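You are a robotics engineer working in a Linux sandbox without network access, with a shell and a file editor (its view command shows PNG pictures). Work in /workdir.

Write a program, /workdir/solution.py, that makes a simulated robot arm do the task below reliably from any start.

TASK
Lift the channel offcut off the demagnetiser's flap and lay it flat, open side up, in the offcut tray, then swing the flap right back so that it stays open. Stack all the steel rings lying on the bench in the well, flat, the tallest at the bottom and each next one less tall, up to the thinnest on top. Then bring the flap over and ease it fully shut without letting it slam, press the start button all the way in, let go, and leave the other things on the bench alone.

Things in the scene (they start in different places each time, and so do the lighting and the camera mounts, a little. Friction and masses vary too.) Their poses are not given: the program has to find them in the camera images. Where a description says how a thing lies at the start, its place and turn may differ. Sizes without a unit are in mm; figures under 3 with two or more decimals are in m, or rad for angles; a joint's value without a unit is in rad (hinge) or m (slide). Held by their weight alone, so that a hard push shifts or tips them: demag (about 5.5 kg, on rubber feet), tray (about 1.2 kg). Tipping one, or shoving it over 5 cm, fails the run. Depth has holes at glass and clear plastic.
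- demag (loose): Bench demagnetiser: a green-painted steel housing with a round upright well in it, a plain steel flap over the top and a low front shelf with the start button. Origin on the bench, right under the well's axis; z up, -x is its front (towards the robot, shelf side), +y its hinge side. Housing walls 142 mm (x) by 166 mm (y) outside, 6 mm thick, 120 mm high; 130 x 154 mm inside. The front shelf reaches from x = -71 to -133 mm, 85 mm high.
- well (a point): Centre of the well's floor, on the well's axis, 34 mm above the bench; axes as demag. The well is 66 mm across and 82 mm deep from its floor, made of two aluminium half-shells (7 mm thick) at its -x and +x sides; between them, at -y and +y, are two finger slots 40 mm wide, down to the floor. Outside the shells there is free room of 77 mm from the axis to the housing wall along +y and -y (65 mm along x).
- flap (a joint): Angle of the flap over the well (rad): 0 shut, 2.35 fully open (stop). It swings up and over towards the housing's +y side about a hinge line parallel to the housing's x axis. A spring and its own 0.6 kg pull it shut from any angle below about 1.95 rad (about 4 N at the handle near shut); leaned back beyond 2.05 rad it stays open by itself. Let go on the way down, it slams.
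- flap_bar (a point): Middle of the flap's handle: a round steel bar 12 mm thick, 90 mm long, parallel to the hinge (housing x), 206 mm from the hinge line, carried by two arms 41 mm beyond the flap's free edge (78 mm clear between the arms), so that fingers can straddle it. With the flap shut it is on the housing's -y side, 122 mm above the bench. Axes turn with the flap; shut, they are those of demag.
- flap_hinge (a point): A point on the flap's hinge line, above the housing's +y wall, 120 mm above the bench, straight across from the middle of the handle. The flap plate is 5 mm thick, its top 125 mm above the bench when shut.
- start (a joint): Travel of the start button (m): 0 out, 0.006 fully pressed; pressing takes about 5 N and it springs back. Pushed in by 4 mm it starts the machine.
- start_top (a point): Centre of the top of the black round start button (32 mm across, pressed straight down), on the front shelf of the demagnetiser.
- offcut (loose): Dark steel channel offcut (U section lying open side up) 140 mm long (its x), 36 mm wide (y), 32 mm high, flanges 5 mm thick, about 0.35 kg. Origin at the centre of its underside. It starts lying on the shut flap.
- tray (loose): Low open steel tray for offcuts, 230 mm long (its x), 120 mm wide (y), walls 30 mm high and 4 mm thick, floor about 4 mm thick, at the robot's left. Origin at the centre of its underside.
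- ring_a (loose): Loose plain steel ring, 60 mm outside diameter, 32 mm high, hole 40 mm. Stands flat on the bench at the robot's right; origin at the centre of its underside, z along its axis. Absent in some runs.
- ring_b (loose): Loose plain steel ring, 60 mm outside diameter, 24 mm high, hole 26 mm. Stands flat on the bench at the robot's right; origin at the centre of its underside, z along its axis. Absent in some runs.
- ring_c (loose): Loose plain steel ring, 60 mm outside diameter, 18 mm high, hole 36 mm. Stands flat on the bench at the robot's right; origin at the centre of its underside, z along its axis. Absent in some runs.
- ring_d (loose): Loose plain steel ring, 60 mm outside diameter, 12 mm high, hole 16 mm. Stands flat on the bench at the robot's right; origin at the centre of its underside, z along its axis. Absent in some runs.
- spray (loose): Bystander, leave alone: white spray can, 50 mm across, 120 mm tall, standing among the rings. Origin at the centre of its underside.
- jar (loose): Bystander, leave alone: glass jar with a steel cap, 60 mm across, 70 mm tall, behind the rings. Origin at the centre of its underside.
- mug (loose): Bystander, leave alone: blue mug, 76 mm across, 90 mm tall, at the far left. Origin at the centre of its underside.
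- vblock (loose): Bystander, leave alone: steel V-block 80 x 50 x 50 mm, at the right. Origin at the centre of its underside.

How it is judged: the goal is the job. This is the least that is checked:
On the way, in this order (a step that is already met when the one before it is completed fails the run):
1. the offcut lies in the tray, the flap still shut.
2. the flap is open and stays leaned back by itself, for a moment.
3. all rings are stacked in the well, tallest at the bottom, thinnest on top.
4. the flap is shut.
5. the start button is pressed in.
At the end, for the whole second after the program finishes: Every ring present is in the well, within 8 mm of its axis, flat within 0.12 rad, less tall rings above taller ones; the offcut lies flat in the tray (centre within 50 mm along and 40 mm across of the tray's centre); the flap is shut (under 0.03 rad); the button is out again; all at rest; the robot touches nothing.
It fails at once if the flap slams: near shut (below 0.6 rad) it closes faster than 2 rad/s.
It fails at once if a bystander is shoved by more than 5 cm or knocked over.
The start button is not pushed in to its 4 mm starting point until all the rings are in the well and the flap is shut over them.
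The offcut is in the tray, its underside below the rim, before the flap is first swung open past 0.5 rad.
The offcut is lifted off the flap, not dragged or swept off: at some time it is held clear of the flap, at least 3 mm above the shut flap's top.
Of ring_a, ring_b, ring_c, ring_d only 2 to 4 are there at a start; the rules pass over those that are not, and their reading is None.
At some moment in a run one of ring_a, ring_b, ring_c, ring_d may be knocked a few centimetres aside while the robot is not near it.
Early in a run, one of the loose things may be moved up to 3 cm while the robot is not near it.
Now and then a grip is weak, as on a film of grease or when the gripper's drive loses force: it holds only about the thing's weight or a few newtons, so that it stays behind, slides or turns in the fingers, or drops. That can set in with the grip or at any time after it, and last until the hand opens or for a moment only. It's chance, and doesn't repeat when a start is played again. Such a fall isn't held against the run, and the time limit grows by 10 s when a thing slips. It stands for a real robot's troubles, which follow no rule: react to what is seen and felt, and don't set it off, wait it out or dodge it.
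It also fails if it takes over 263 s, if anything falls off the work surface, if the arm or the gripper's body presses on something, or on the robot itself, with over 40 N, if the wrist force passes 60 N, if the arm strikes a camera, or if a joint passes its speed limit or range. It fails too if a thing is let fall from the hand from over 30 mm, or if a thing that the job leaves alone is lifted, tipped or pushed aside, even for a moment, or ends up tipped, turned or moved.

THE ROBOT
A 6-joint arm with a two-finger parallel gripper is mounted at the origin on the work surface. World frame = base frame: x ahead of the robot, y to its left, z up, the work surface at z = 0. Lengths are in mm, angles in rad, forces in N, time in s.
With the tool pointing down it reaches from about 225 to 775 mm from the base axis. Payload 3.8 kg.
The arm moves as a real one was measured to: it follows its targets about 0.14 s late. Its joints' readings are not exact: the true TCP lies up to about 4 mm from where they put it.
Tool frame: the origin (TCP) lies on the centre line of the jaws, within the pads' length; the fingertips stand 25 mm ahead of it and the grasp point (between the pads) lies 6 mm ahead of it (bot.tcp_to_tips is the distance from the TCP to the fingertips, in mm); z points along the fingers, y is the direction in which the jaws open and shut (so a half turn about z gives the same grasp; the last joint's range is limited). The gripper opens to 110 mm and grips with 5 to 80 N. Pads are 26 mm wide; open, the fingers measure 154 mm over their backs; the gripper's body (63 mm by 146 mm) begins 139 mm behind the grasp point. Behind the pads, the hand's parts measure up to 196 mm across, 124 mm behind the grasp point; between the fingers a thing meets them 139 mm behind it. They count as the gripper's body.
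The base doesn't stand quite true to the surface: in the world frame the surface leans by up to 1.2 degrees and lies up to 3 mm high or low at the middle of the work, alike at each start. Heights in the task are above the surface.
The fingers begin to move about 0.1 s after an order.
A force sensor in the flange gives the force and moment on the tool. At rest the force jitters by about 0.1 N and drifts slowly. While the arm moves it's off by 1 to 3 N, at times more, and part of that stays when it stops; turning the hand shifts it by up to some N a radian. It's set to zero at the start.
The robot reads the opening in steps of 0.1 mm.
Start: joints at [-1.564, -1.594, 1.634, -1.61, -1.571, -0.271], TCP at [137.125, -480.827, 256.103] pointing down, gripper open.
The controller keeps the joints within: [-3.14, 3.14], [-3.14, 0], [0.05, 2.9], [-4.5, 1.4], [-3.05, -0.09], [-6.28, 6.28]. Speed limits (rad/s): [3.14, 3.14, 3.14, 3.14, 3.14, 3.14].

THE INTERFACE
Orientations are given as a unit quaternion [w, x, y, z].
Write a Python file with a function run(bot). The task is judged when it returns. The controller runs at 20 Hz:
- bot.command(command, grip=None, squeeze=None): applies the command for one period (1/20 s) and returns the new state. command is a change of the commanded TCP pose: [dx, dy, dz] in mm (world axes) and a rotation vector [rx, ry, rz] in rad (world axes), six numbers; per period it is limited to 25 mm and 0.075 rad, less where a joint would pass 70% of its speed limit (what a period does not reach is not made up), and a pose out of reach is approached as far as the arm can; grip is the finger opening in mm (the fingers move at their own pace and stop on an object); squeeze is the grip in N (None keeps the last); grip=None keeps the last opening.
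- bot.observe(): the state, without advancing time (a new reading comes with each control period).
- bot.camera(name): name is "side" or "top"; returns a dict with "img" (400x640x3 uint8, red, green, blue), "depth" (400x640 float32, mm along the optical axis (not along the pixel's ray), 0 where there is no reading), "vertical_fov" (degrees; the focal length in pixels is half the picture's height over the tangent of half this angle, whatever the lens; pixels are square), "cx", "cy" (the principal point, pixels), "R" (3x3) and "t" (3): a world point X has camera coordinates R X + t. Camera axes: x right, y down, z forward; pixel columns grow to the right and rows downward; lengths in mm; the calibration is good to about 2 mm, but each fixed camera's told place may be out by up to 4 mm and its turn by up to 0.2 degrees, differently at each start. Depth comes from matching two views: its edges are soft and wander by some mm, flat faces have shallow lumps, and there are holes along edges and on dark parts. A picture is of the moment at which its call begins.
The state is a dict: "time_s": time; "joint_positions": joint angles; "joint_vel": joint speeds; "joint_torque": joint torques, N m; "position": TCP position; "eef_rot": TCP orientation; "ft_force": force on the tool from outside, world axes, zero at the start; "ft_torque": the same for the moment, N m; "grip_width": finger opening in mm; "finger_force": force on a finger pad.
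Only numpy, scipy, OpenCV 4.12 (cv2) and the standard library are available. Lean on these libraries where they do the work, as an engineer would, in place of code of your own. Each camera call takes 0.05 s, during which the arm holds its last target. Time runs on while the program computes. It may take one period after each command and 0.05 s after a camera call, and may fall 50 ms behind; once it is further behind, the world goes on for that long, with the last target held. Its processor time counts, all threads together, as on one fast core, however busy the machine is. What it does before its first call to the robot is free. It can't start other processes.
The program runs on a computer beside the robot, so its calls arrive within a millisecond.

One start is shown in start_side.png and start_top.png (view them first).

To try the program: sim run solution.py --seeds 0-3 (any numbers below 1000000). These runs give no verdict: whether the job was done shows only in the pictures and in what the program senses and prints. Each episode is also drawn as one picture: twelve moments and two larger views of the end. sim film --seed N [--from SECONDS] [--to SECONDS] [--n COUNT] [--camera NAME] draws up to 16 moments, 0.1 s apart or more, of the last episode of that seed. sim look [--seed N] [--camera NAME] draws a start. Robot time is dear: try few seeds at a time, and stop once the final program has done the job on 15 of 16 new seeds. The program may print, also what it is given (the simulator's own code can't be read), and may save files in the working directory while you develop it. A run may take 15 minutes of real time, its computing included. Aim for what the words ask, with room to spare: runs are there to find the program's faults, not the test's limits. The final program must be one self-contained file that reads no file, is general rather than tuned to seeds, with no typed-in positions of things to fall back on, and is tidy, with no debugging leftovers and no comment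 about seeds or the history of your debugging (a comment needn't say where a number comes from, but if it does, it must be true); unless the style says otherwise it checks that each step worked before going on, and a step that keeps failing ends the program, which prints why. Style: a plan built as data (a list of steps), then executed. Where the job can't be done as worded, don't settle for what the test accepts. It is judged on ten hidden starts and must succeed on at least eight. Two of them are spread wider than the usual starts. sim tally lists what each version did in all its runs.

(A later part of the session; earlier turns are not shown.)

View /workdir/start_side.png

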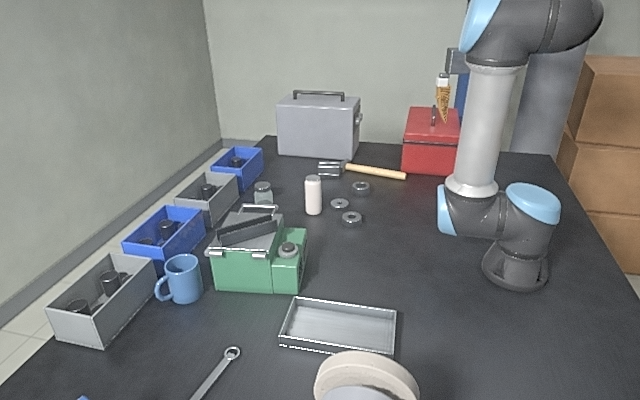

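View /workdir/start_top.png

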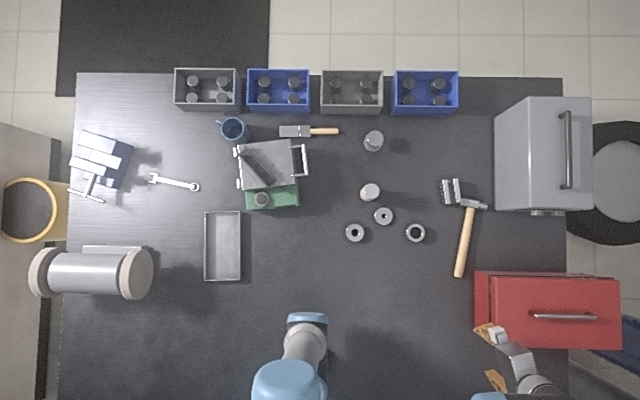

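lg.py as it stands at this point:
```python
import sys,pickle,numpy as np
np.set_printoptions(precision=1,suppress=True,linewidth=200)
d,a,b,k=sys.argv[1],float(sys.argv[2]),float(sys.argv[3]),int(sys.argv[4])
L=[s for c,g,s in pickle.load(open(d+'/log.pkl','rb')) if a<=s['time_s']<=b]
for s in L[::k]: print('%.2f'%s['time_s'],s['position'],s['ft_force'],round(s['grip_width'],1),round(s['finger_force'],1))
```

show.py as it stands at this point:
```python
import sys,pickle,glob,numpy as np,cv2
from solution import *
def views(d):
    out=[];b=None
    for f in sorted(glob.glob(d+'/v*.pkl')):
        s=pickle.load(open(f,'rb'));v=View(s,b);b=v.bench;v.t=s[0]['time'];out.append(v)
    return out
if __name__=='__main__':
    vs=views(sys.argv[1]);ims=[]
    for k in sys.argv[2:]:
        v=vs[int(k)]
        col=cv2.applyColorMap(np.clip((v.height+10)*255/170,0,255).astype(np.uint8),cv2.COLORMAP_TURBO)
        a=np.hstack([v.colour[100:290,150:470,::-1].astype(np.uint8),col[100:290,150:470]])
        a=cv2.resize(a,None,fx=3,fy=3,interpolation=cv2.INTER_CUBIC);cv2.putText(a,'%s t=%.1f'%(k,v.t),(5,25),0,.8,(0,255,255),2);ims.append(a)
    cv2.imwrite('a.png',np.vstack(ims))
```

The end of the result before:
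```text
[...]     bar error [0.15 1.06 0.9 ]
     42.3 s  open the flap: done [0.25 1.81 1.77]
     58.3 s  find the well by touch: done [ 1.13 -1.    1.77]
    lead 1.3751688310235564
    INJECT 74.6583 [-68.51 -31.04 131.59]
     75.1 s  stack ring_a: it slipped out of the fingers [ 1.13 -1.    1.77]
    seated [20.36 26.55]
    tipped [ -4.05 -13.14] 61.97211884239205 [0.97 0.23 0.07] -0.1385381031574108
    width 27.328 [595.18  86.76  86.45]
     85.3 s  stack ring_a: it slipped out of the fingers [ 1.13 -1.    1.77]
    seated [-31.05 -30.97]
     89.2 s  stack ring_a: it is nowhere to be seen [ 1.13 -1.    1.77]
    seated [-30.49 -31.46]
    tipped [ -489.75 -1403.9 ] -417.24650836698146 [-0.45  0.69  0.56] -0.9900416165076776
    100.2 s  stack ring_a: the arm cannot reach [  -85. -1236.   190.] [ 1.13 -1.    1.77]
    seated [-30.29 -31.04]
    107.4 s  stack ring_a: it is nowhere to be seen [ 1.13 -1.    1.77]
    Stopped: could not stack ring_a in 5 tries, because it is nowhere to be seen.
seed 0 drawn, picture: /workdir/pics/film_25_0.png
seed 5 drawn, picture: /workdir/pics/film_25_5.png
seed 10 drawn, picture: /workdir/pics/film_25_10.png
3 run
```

```bash
cd /workdir; python3 lg.py data/run_240560227 63.5 66.5 2; echo; python3 lg.py data/run_240560227 79 88 5; echo; python3 lg.py data/run_917424673 72.7 74.5 2;echo; python3 lg.py data/run_917424673 99.9 106 4; echo;  python3 lg.py data/run_60493839 80 86 4; python3 - <<'E'
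from show import *
ims=[]
for r,ks in (('240560227',[4,5,6]),('917424673',[4,5,6]),('60493839',[4,5,6])):
    vs=views('data/run_'+r)
    row=[cv2.putText(cv2.resize(vs[k].colour[100:330,170:450,::-1].astype(np.uint8),None,fx=2.3,fy=2.3,interpolation=cv2.INTER_CUBIC),'%.1f'%vs[k].t,(5,25),0,.8,(0,255,255),2) for k in ks]
    ims.append(np.hstack(row))
cv2.imwrite('a.png',np.vstack(ims))
E
```

View /workdir/a.png

```text
63.52 [ 661.2 -126.8   32.5] [ 4.7 -3.3  1.3] 82.0 0.0
63.62 [ 661.3 -126.8   31.7] [ 4.8 -4.4  0.7] 82.0 0.0
63.73 [ 661.3 -126.8   30.9] [ 4.3 -4.4  0.2] 82.0 0.0
63.83 [ 661.3 -126.8   30.1] [ 4.5 -3.8  0.4] 82.0 0.0
63.92 [ 661.3 -126.9   29.3] [ 4.5 -3.7  0.3] 82.0 0.0
64.03 [ 661.3 -126.9   28.5] [ 4.6 -3.2  0.6] 82.0 0.0
64.12 [ 661.3 -126.9   27.7] [ 4.2 -3.7  0.2] 82.0 0.0
64.22 [ 661.4 -126.9   27. ] [ 3.5 -3.9  2.7] 82.0 1.2
64.33 [ 661.5 -127.    26.5] [ 1.7 -3.1  8.5] 82.0 3.9
64.42 [ 661.5 -127.    26.5] [ 1.3 -2.2  8.7] 82.0 4.3
64.53 [ 661.4 -126.9   27.4] [ 4.7 -3.7  0.9] 82.0 0.1
64.62 [ 661.5 -126.9   28.8] [ 4.7 -3.6  1.2] 82.0 0.0
64.72 [ 661.5 -126.9   29.4] [ 4.4 -3.7  0.5] 79.4 0.0
64.83 [ 661.5 -126.9   29.5] [ 4.5 -3.4  0.7] 72.1 0.0
64.92 [ 661.5 -126.9   29.5] [ 4.9 -3.4  0.6] 64.2 0.0
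65.03 [ 661.4 -127.    29.5] [ 4.3 -3.1  0.8] 56.3 35.0
65.12 [ 661.5 -127.    29.5] [ 4.7 -3.2  0.7] 56.3 35.0
65.22 [ 661.4 -126.9   29.5] [ 4.7 -3.4  0.8] 57.5 11.4
65.33 [ 661.5 -126.9   29.5] [ 4.7 -3.1  0.7] 57.7 8.6
65.42 [ 661.5 -126.9   29.5] [ 5.  -3.3  0.5] 57.7 8.6
65.53 [ 661.2 -126.9   31. ] [ 4.8 -4.4 -1.3] 57.7 8.6
65.62 [ 661.1 -126.8   37.7] [ 3.7 -5.  -1.3] 57.5 8.6
65.72 [ 661.1 -126.7   49.1] [ 5.  -5.4 -1.5] 56.7 8.6
65.83 [ 661.2 -126.7   61.7] [ 6.  -3.5 -0.5] 29.2 0.0
65.92 [ 661.3 -126.5   71.1] [ 4.7 -4.   2.2] 3.6 0.0
66.03 [ 661.  -126.4   76.4] [ 4.5 -5.  -0.6] 0.4 0.0
66.12 [ 660.9 -126.3   83.2] [ 4.9 -4.3 -0.6] 0.4 0.0
66.22 [ 660.8 -126.2   92.9] [ 4.6 -3.5 -1.4] 0.4 0.0
66.33 [ 660.8 -126.1  104.1] [ 7.  -3.8 -0.7] 0.4 0.0
66.42 [ 660.7 -125.9  115.5] [ 4.6 -4.2  1.2] 0.4 0.0

79.02 [434.1 -11.9  72.4] [ 5.2 -2.5 -3.6] 56.1 35.0
79.27 [392.6   8.3  71.7] [ 5.  -2.9 -2.8] 56.1 35.0
79.52 [368.5  20.   71.1] [ 4.7 -4.  -2.5] 56.1 35.0
79.77 [364.   22.2  71. ] [ 4.9 -3.3 -3.1] 56.1 35.0
80.02 [363.5  22.4  75.7] [ 4.6 -3.7 -3.7] 56.1 35.0
80.27 [363.7  22.7 110.4] [ 4.4 -4.3 -3.3] 56.1 35.0
80.52 [363.6  23.4 139.7] [ 4.1 -4.4 -1.4] 56.1 35.0
80.77 [368.2  47.2 142.2] [ 4.  -4.3 -2.2] 56.1 35.0
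81.02 [378.3  96.8 141.8] [ 6.9 -2.8 -4.3] 56.1 35.0
81.27 [384.4 128.6 141.4] [ 5.4 -3.7 -2.2] 56.1 35.0
81.52 [384.9 131.5 141.4] [ 4.7 -3.7 -2.3] 56.1 35.0
81.77 [385.  131.5 141.2] [ 4.7 -3.3 -1.5] 56.1 35.0
82.02 [385.  131.5 137.4] [ 4.3 -3.7 -2.3] 56.1 35.0
82.27 [385.  131.4 132.9] [ 4.9 -4.8 -2.5] 56.1 35.0
82.52 [385.1 131.4 128.4] [ 5.1 -4.1 -2.4] 56.1 35.0
82.77 [385.1 131.3 123.9] [ 4.2 -3.8 -2.2] 56.1 35.0
83.02 [385.2 131.3 119.4] [ 4.8 -4.7 -2. ] 56.1 35.0
83.27 [385.2 131.2 114.9] [ 5.5 -4.2 -2. ] 56.1 35.0
83.52 [385.2 131.2 110.8] [ 5.2 -4.  -1.8] 56.1 35.0
83.77 [385.2 131.1 108.6] [ 5.5 -3.6 -2.1] 56.1 35.0
84.02 [385.5 131.1 106.9] [ 4.1 -3.7  4. ] 56.1 35.0
84.27 [386.5 131.  109.8] [ 4.7 -4.  -3.3] 56.1 35.0
84.52 [387.3 131.  111.4] [ 4.7 -3.6 -2.6] 56.1 35.0
84.77 [388.9 130.8 111.5] [ 4.8 -4.2 -1.9] 56.1 35.0
85.02 [390.9 130.7 111.5] [ 4.7 -4.  -2.2] 56.1 35.0
85.27 [392.9 130.5 111.5] [ 5.5 -3.8 -2.4] 56.1 35.0
85.52 [394.6 130.3 111.4] [ 2.3 -3.8 -2.3] 56.1 35.0
85.77 [396.6 130.2 111.4] [ 2.  -2.8 -2. ] 56.0 35.0
86.02 [398.7 130.  111.5] [ 2.5 -3.2 -2.1] 55.9 35.1
86.27 [400.5 129.8 111.5] [ 1.8 -3.5 -1.5] 55.7 35.0
86.52 [402.6 129.6 111.6] [ 1.4 -3.9 -0.7] 55.4 35.0
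86.77 [403.6 129.6 111.5] [-1.8 -3.4  2.8] 55.3 35.0
87.02 [399.6 129.9 111.5] [ 6.2 -4.1 -0.7] 55.4 35.0
87.27 [399.3 129.9 111.2] [ 1.9 -4.5 11.5] 55.4 35.0
87.52 [399.1 129.9 111.4] [ 5.6 -4.4  0.1] 60.0 0.0
87.77 [399.1 129.9 111.3] [ 5.6 -4.2 -0.3] 69.8 0.0

72.73 [442.7   9.1 154.5] [  4.4 -14.5  -4.4] 57.1 35.0
72.83 [460.8  13.3 154.1] [  4.8 -14.5  -4.5] 57.1 35.0
72.93 [480.9  18.1 153.6] [  4.2 -15.1  -6. ] 57.1 35.0
73.03 [500.8  22.7 153.3] [  6.9 -15.4  -1.5] 63.2 0.0
73.13 [517.2  26.6 152.7] [  5.  -14.2  -0.5] 64.1 0.1
73.23 [527.8  29.1 152.2] [ 11.  -11.9  -7.3] 55.1 10.6
73.33 [531.6  30.4 151.8] [  5.2 -15.3  -5.3] 52.3 34.8
73.43 [532.6  30.7 151.7] [  4.7 -15.3  -5.2] 52.3 34.8
73.53 [532.8  30.7 151.7] [  4.6 -14.8  -4.8] 52.3 34.8
73.63 [532.9  30.7 151.7] [  4.8 -15.4  -4.6] 52.3 34.8
73.73 [532.9  30.7 151.7] [  4.6 -14.9  -4.8] 52.3 34.8
73.83 [532.9  30.7 151. ] [  4.9 -14.4  -4.3] 52.3 34.8
73.93 [532.9  30.7 149.5] [  5.1 -14.6  -4.8] 52.3 34.8
74.03 [533.   30.6 147.8] [  5.3 -14.8  -4.6] 52.3 34.8
74.13 [533.   30.6 146. ] [  5.5 -14.7  -3.8] 52.3 34.8
74.23 [533.   30.6 144.2] [  5.2 -15.2  -4.3] 52.3 34.8
74.33 [533.1  30.5 142.4] [  5.3 -15.5  -4.6] 52.3 34.8
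74.43 [533.1  30.5 140.6] [  5.7 -15.2  -4. ] 52.3 34.8

99.93 [533.2  28.5 149. ] [  5.9 -14.1  -4.8] 52.2 34.8
100.13 [533.   28.6 152.8] [  5.6 -14.7  -6.2] 52.2 34.8
100.33 [533.   28.7 164.6] [  5.7 -15.2  -3.9] 52.2 34.8
100.53 [531.7  26.3 170.4] [  5.5 -11.2  -4.6] 52.2 34.8
100.73 [523.2   9.8 170.9] [  5.1 -12.8  -3.8] 52.2 34.8
100.93 [507.7 -20.3 171.2] [10.9  9.3 12.5] 52.5 35.1
101.13 [488.5 -57.9 172.8] [7.1 4.3 9.4] 52.9 35.8
101.33 [ 465.6 -103.4  172.3] [  3.5 -21.5   1.2] 9.1 0.1
101.53 [ 456.3 -119.8  177.4] [  2.9 -17.3  -2.5] 0.4 0.0
101.73 [ 455.7 -120.5  195.9] [  3.7 -17.   -1.5] 0.4 0.0
101.93 [ 455.5 -120.3  218.1] [  1.4 -17.8   0.6] 0.4 0.0
102.13 [ 455.1 -120.   230.6] [  2.4 -17.5  -0.3] 0.4 0.0
102.33 [ 442.7 -109.8  236.8] [  3.1 -17.2  -1.7] 0.4 0.0
102.53 [409.8 -82.2 250.4] [  4.3 -18.7  -1.5] 0.4 0.0
102.73 [364.7 -44.4 268.8] [  5.8 -15.4   0.2] 0.4 0.0
102.93 [317.9  -5.3 287.6] [  5.3 -14.1   0.2] 0.4 0.0
103.13 [280.2  25.9 302.5] [  7.3 -12.5  -0.4] 0.4 0.0
103.33 [262.1  40.6 309.5] [  5.  -11.4   0.5] 0.4 0.0
103.53 [259.9  42.3 310.1] [  6.3 -12.4  -0.7] 0.4 0.0
104.06 [261.5  42.  309.5] [  5.  -11.9  -0.2] 26.4 0.0
104.26 [283.7  36.2 300.7] [  4.6 -11.4  -0.2] 98.1 0.0
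104.46 [330.6  24.1 281.8] [  4.  -14.    0.5] 103.9 0.0
104.66 [390.6   8.6 257.3] [  5.3 -14.7  -1.2] 104.0 0.0
104.86 [450.9  -6.9 232.3] [  5.3 -13.6  -0.5] 104.0 0.0
105.06 [498.5 -19.1 212.3] [  4.8 -14.4   2.8] 104.0 0.0
105.26 [520.8 -24.9 202.6] [  6.5 -15.6  -0.4] 104.0 0.0
105.46 [523.6 -25.5 201.7] [  5.4 -15.1  -0.8] 104.0 0.0
105.66 [524.  -25.7 197.1] [  5.6 -14.9   0.7] 104.0 0.0
105.86 [524.2 -25.9 173.4] [  5.4 -15.3  -0.2] 104.0 0.0

80.00 [591.7  88.1 212.6] [ 3.7  1.8 -0.3] 69.0 0.0
80.20 [592.5  88.3 212.3] [3.  2.  1.1] 69.0 0.0
80.40 [592.9  88.1 198.7] [3.7 2.7 2.3] 69.0 0.0
80.60 [593.   87.8 169.9] [5.8 2.1 0.8] 69.0 0.0
80.80 [592.9  87.6 150.9] [4.3 1.  0.2] 69.0 0.0
81.00 [593.1  87.6 148.7] [4.2 0.9 0.5] 69.0 0.0
81.20 [593.1  87.6 148.6] [4.4 1.2 0.4] 69.0 0.0
81.40 [593.1  87.6 147.2] [4.6 1.  1.1] 69.0 0.0
81.60 [593.1  87.6 143.7] [4.5 1.9 0.5] 69.0 0.0
81.80 [593.2  87.5 140.1] [ 3.8  0.2 -0.1] 69.0 0.0
82.00 [593.2  87.5 136.5] [4.1 1.6 0.2] 69.0 0.0
82.20 [593.2  87.4 132.9] [4.3 0.7 0.3] 69.0 0.0
82.40 [593.3  87.4 129.3] [4.4 1.4 0.3] 69.0 0.0
82.60 [593.3  87.4 125.7] [3.9 1.3 1.3] 69.0 0.0
82.80 [593.4  87.3 122.1] [3.8 1.5 0.3] 69.0 0.0
83.00 [593.4  87.3 118.5] [4.1 1.6 0.2] 69.0 0.0
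83.20 [593.4  87.3 114.9] [4.2 1.2 0.5] 69.0 0.0
83.40 [593.4  87.2 111.3] [4.4 2.1 0.5] 69.0 0.0
83.60 [593.5  87.2 107.8] [3.5 1.5 1.4] 69.0 0.5
83.80 [593.8  86.7 105.8] [ 1.3 -1.6  9.3] 69.0 4.6
84.00 [593.8  86.8 106.7] [3.  0.3 5.3] 62.9 2.7
84.20 [593.7  86.8 106.7] [ 2.1 -0.   5.3] 47.3 2.6
84.40 [594.6  86.9 108. ] [-0.5  0.5 25.2] 31.7 26.2
84.60 [595.   87.  109.1] [-0.3  1.7 30.9] 27.3 32.8
84.80 [595.   87.  109.1] [-0.1  1.  30.9] 27.3 32.8
85.00 [595.   86.9 109.1] [ 0.2  1.3 30.6] 27.3 32.8
85.20 [595.   87.  110.4] [ 1.7  1.2 27.2] 23.9 31.8
85.40 [594.6  87.2 112.5] [6.3 2.1 9. ] 13.8 57.1
85.60 [594.4  87.2 112.7] [7.2 1.9 7.5] 16.0 50.6
85.80 [594.3  87.2 112.7] [6.5 2.1 7.5] 16.0 50.6
86.00 [594.3  87.2 112.7] [6.6 2.  7.6] 16.0 50.6
```

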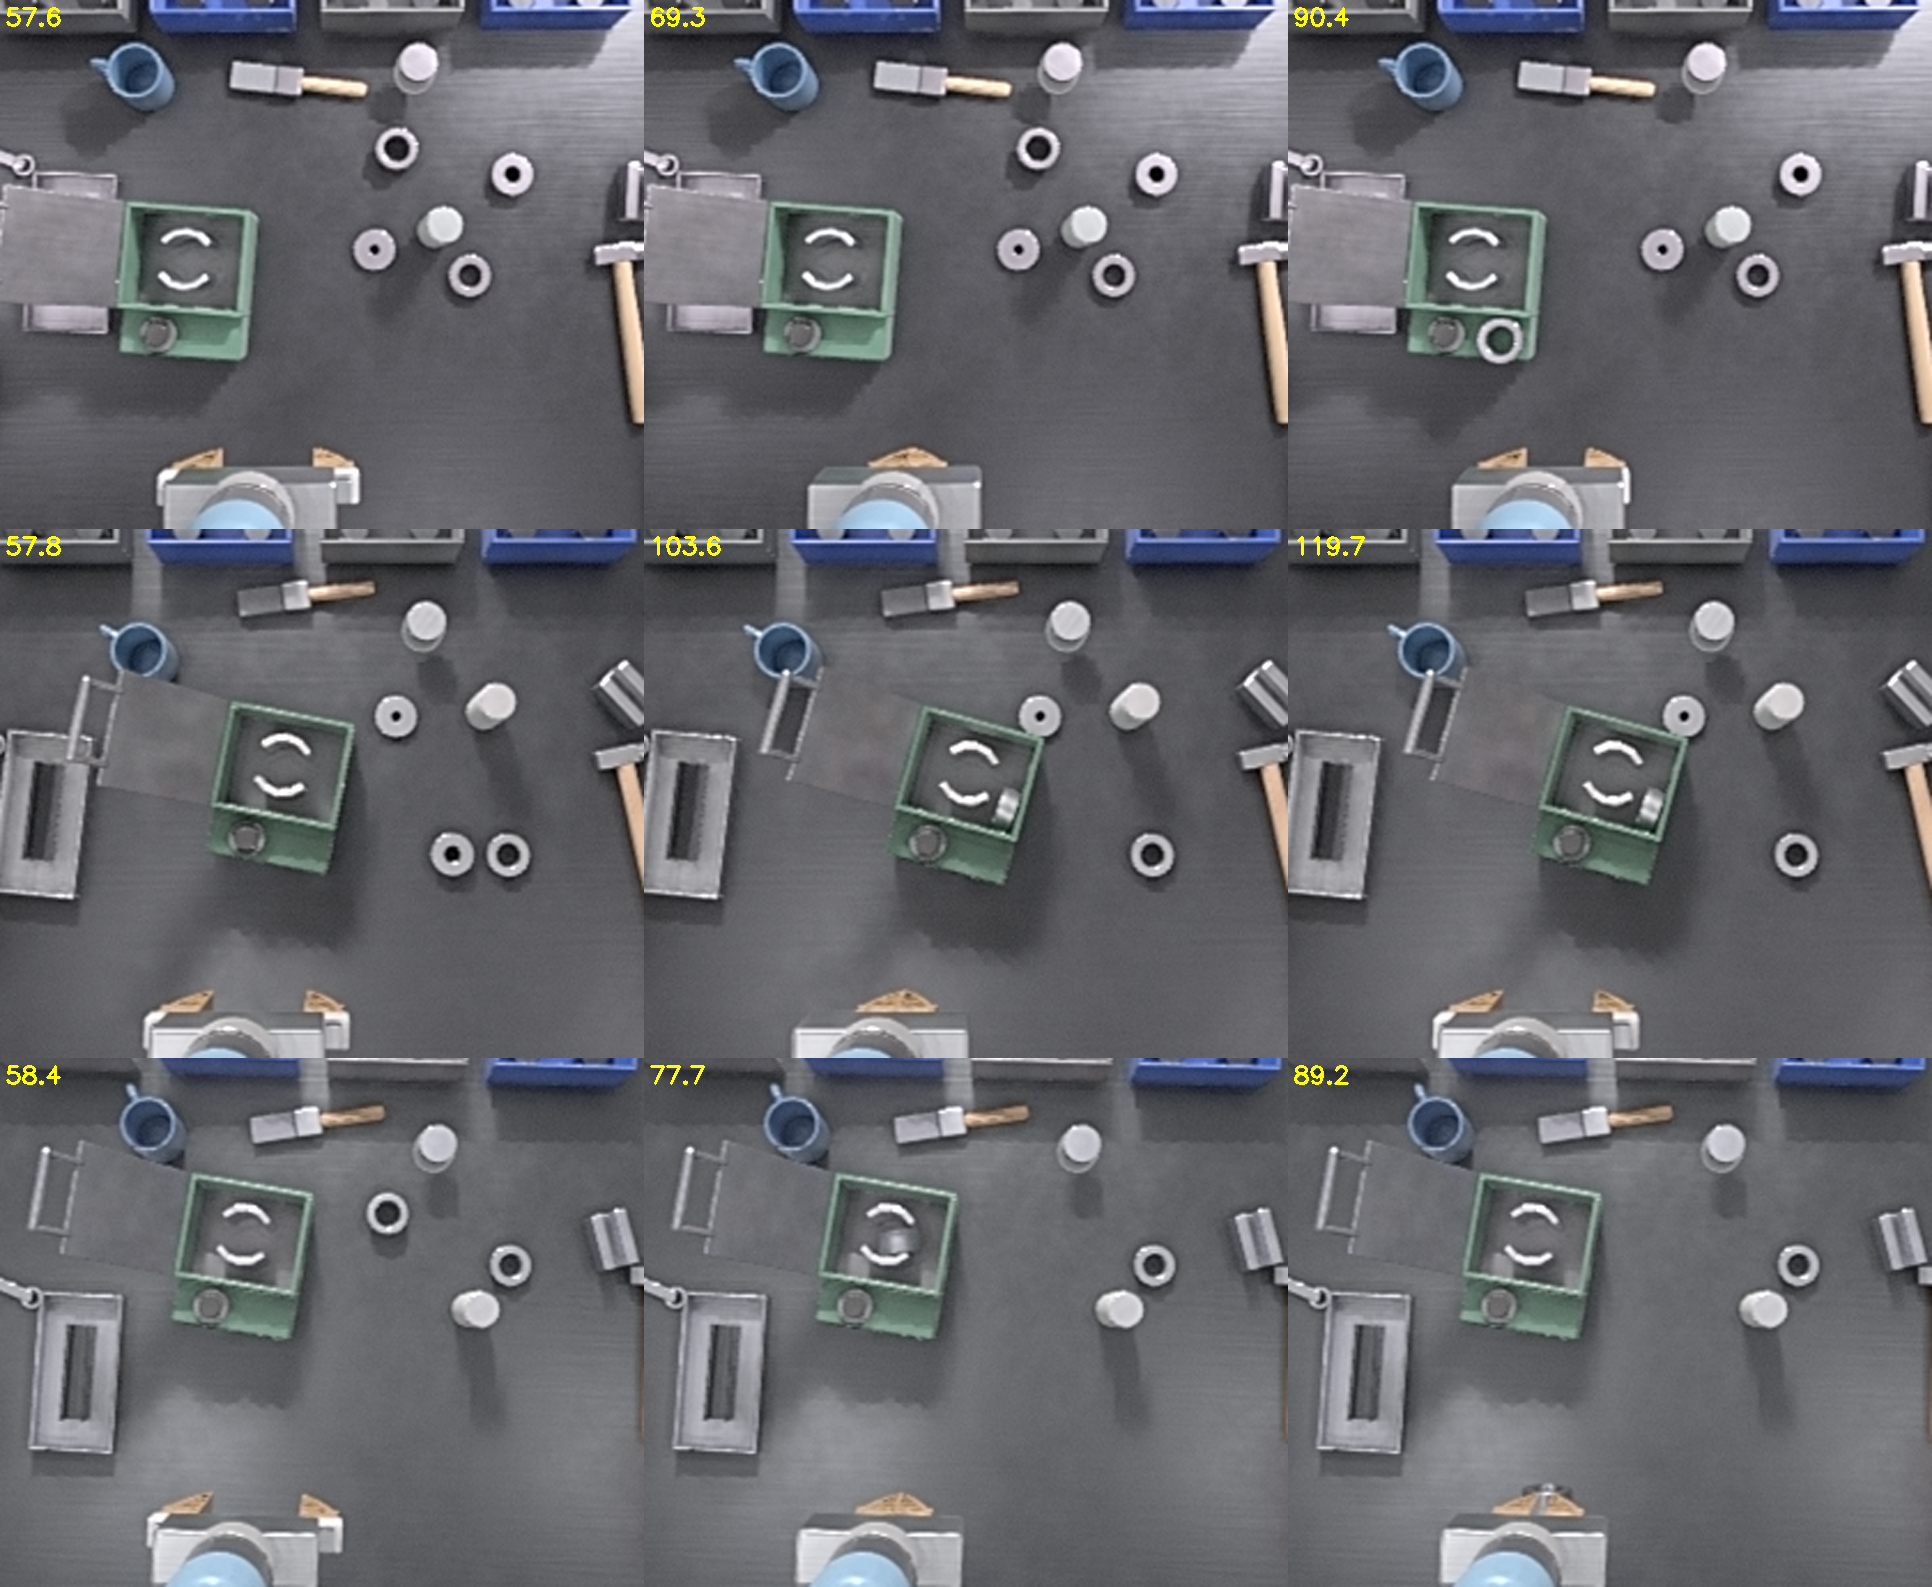

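```bash
cd /workdir; python3 - <<'E'
import glob,pickle,numpy as np
from scipy import ndimage
np.set_printoptions(precision=1,suppress=True,linewidth=250)
for d in sorted(glob.glob('data/run_*')):
    try:L=pickle.load(open(d+'/log.pkl','rb'))
    except Exception: continue
    c=np.array([x[0][:3] for x in L]);w=np.array([x[2]['grip_width'] for x in L]);F=np.array([x[2]['ft_force'] for x in L]);ff=np.array([x[2]['finger_force'] for x in L])
    m=(abs(np.linalg.norm(c,axis=1)-.4)<.01)&(c[:,0]>.35)&(w>50)&(w<60)
    l,n=ndimage.label(m)
    for k in range(1,n+1):
        i=np.where(l==k)[0]
        if len(i)>4: print(d[9:],round(L[i[0]][2]['time_s']),(F[i[0]-3:i[0],0].mean()-F[i[-7]:i[-1]+2,0]) if len(i)>7 else '',w[i[0]].round(1),w[i[-1]].round(1))
    weak=(ff>1)&(ff<12)&(w>2)&(w<60);l,n=ndimage.label(weak)
    for k in range(1,n+1):
        i=np.where(l==k)[0]
        if len(i)>9 and np.ptp(ff[i[3:-3]])<1: print('   WEAK',d,L[i[0]][2]['time_s'],len(i),np.median(ff[i]),np.median(w[i]))
E
```

```text
117517456 72 [-0.2 -0.2 -0.2  0.   0.   2.3  4.5  6.3] 56.9 56.9
117517456 99 [-0.5 -0.6 -0.2 -0.7 -1.   1.4  4.3  5.6] 56.2 56.2
117517456 123 [ 0.2  0.2 -0.2 -0.2  0.3  2.4  4.5  6.4] 55.7 55.7
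240560227 84 [3.1 3.3 3.1 3.4 3.1 3.4 7.2 9.8] 56.1 55.3
240560227 102 [-0.2 -0.4  0.1  0.   0.   3.5  5.4  7.7] 56.2 56.2
240560227 145 [1.  0.5 0.6 0.2 0.5 1.5 4.3 5.9] 56.1 56.1
240560227 173 [ 0.1  0.5 -0.1  0.2 -0.1  0.8  4.   5.3] 55.7 55.7
240560227 206 [-0.   0.2  0.5  0.7  0.5  1.8  4.3  6.4] 55.7 55.7
240560227 229 [ 0.1 -0.3  0.2  0.1  0.9  2.8  5.8  7.8] 54.9 54.9
240560227 250 [ 0.6  0.3 -0.   0.2  1.4  2.6  4.5  5.7] 53.8 53.8
   WEAK data/run_240560227 65.225 12 8.575383180286735 57.68
270274521 104 [ 0.1 -0.2  0.2  0.   1.2  3.9  5.8  7.4] 55.7 55.7
33470911 73 [0.9 0.5 0.3 0.7 0.8 3.2 6.8 7.8] 57.6 57.6
33470911 100 [ 0.8  0.1  0.3 -0.   0.2  2.4  4.5  6.1] 56.1 56.1
400390644 71 [ 0.1  0.4  0.2 -0.1  1.1  3.8  6.9  8.4] 57.6 57.6
400390644 97 [ 0.2 -0.1  0.4  0.2 -0.   1.8  4.1  5.8] 57.0 57.0
473168109 66 [ 0.1  0.3 -0.2  0.5 -0.   2.3  3.9  5.7] 57.2 57.2
473168109 88 [0.4 0.5 0.6 0.8 0.4 2.8 5.2 6.5] 56.8 56.8
473168109 109 [-0.  -0.2 -0.3  0.   0.5  2.9  4.5  6.1] 55.9 55.9
598694293 71 [0.8 0.4 0.4 0.5 0.2 2.2 4.6 6.3] 57.1 57.1
598694293 96 [-0.  -0.1 -0.2 -0.7  1.3  3.9  6.4  7.3] 56.1 56.1
603574327 71 [-0.2 -0.  -0.  -0.3  1.7  3.8  6.4  8.6] 56.7 56.7
603574327 96 [1.5 0.6 0.6 0.7 0.5 3.8 6.3 7.8] 56.2 56.2
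603574327 118 [-0.2 -0.7 -0.2 -0.4 -0.6  2.1  4.1  5.9] 56.9 56.9
60493839 72 [0.1 0.7 0.8 1.1 1.2 3.8 5.7 7.5] 57.6 57.6
623492985 71 [1.2 1.2 0.9 1.2 0.7 0.7 4.  5.5] 56.6 56.6
623492985 97 [-0.   0.3 -0.   0.3  0.9  3.2  6.1  7.3] 57.0 57.0
641282137 72 [ 0.5 -0.1  0.4  0.5  0.4  2.4  4.7  6.9] 57.6 57.6
768759743 89 [0.9 1.2 1.3 1.  0.6 3.6 6.1 7.5] 57.7 57.7
768759743 110 [-0.   0.  -0.2 -0.9 -0.5  2.9  5.   6.9] 56.2 56.2
768759743 132 [ 0.6  0.  -0.   0.6  0.4  3.8  6.3  7.7] 56.9 56.9
771787501 74 [0.2 0.9 0.4 0.5 0.4 1.9 4.8 6.7] 56.3 56.3
810362489 72 [-0.6 -0.6 -0.8 -0.8  0.7  3.5  5.8  8. ] 57.3 57.3
810362489 96 [0.7 0.9 0.5 0.5 0.5 0.8 4.1 5.5] 56.9 56.9
810362489 119 [-0.1  0.2  0.1  0.3  0.6  2.9  4.9  6.8] 56.2 56.2
91038355 72 [-0.7 -0.4 -0.1 -0.1 -0.   2.   4.3  6.6] 56.4 56.4
91038355 99 [0.9 0.6 0.2 0.5 0.7 3.2 5.  6.3] 56.2 56.2
91038355 123 [0.3 0.5 0.3 0.2 0.8 3.3 5.6 7.3] 56.2 56.2
91038355 144 [-0.6 -0.9 -0.8 -0.7  1.6  3.6  5.2  6.7] 56.1 56.1
917424673 71 [0.3 0.  0.2 0.2 0.7 2.2 4.4 6. ] 57.1 57.1
```

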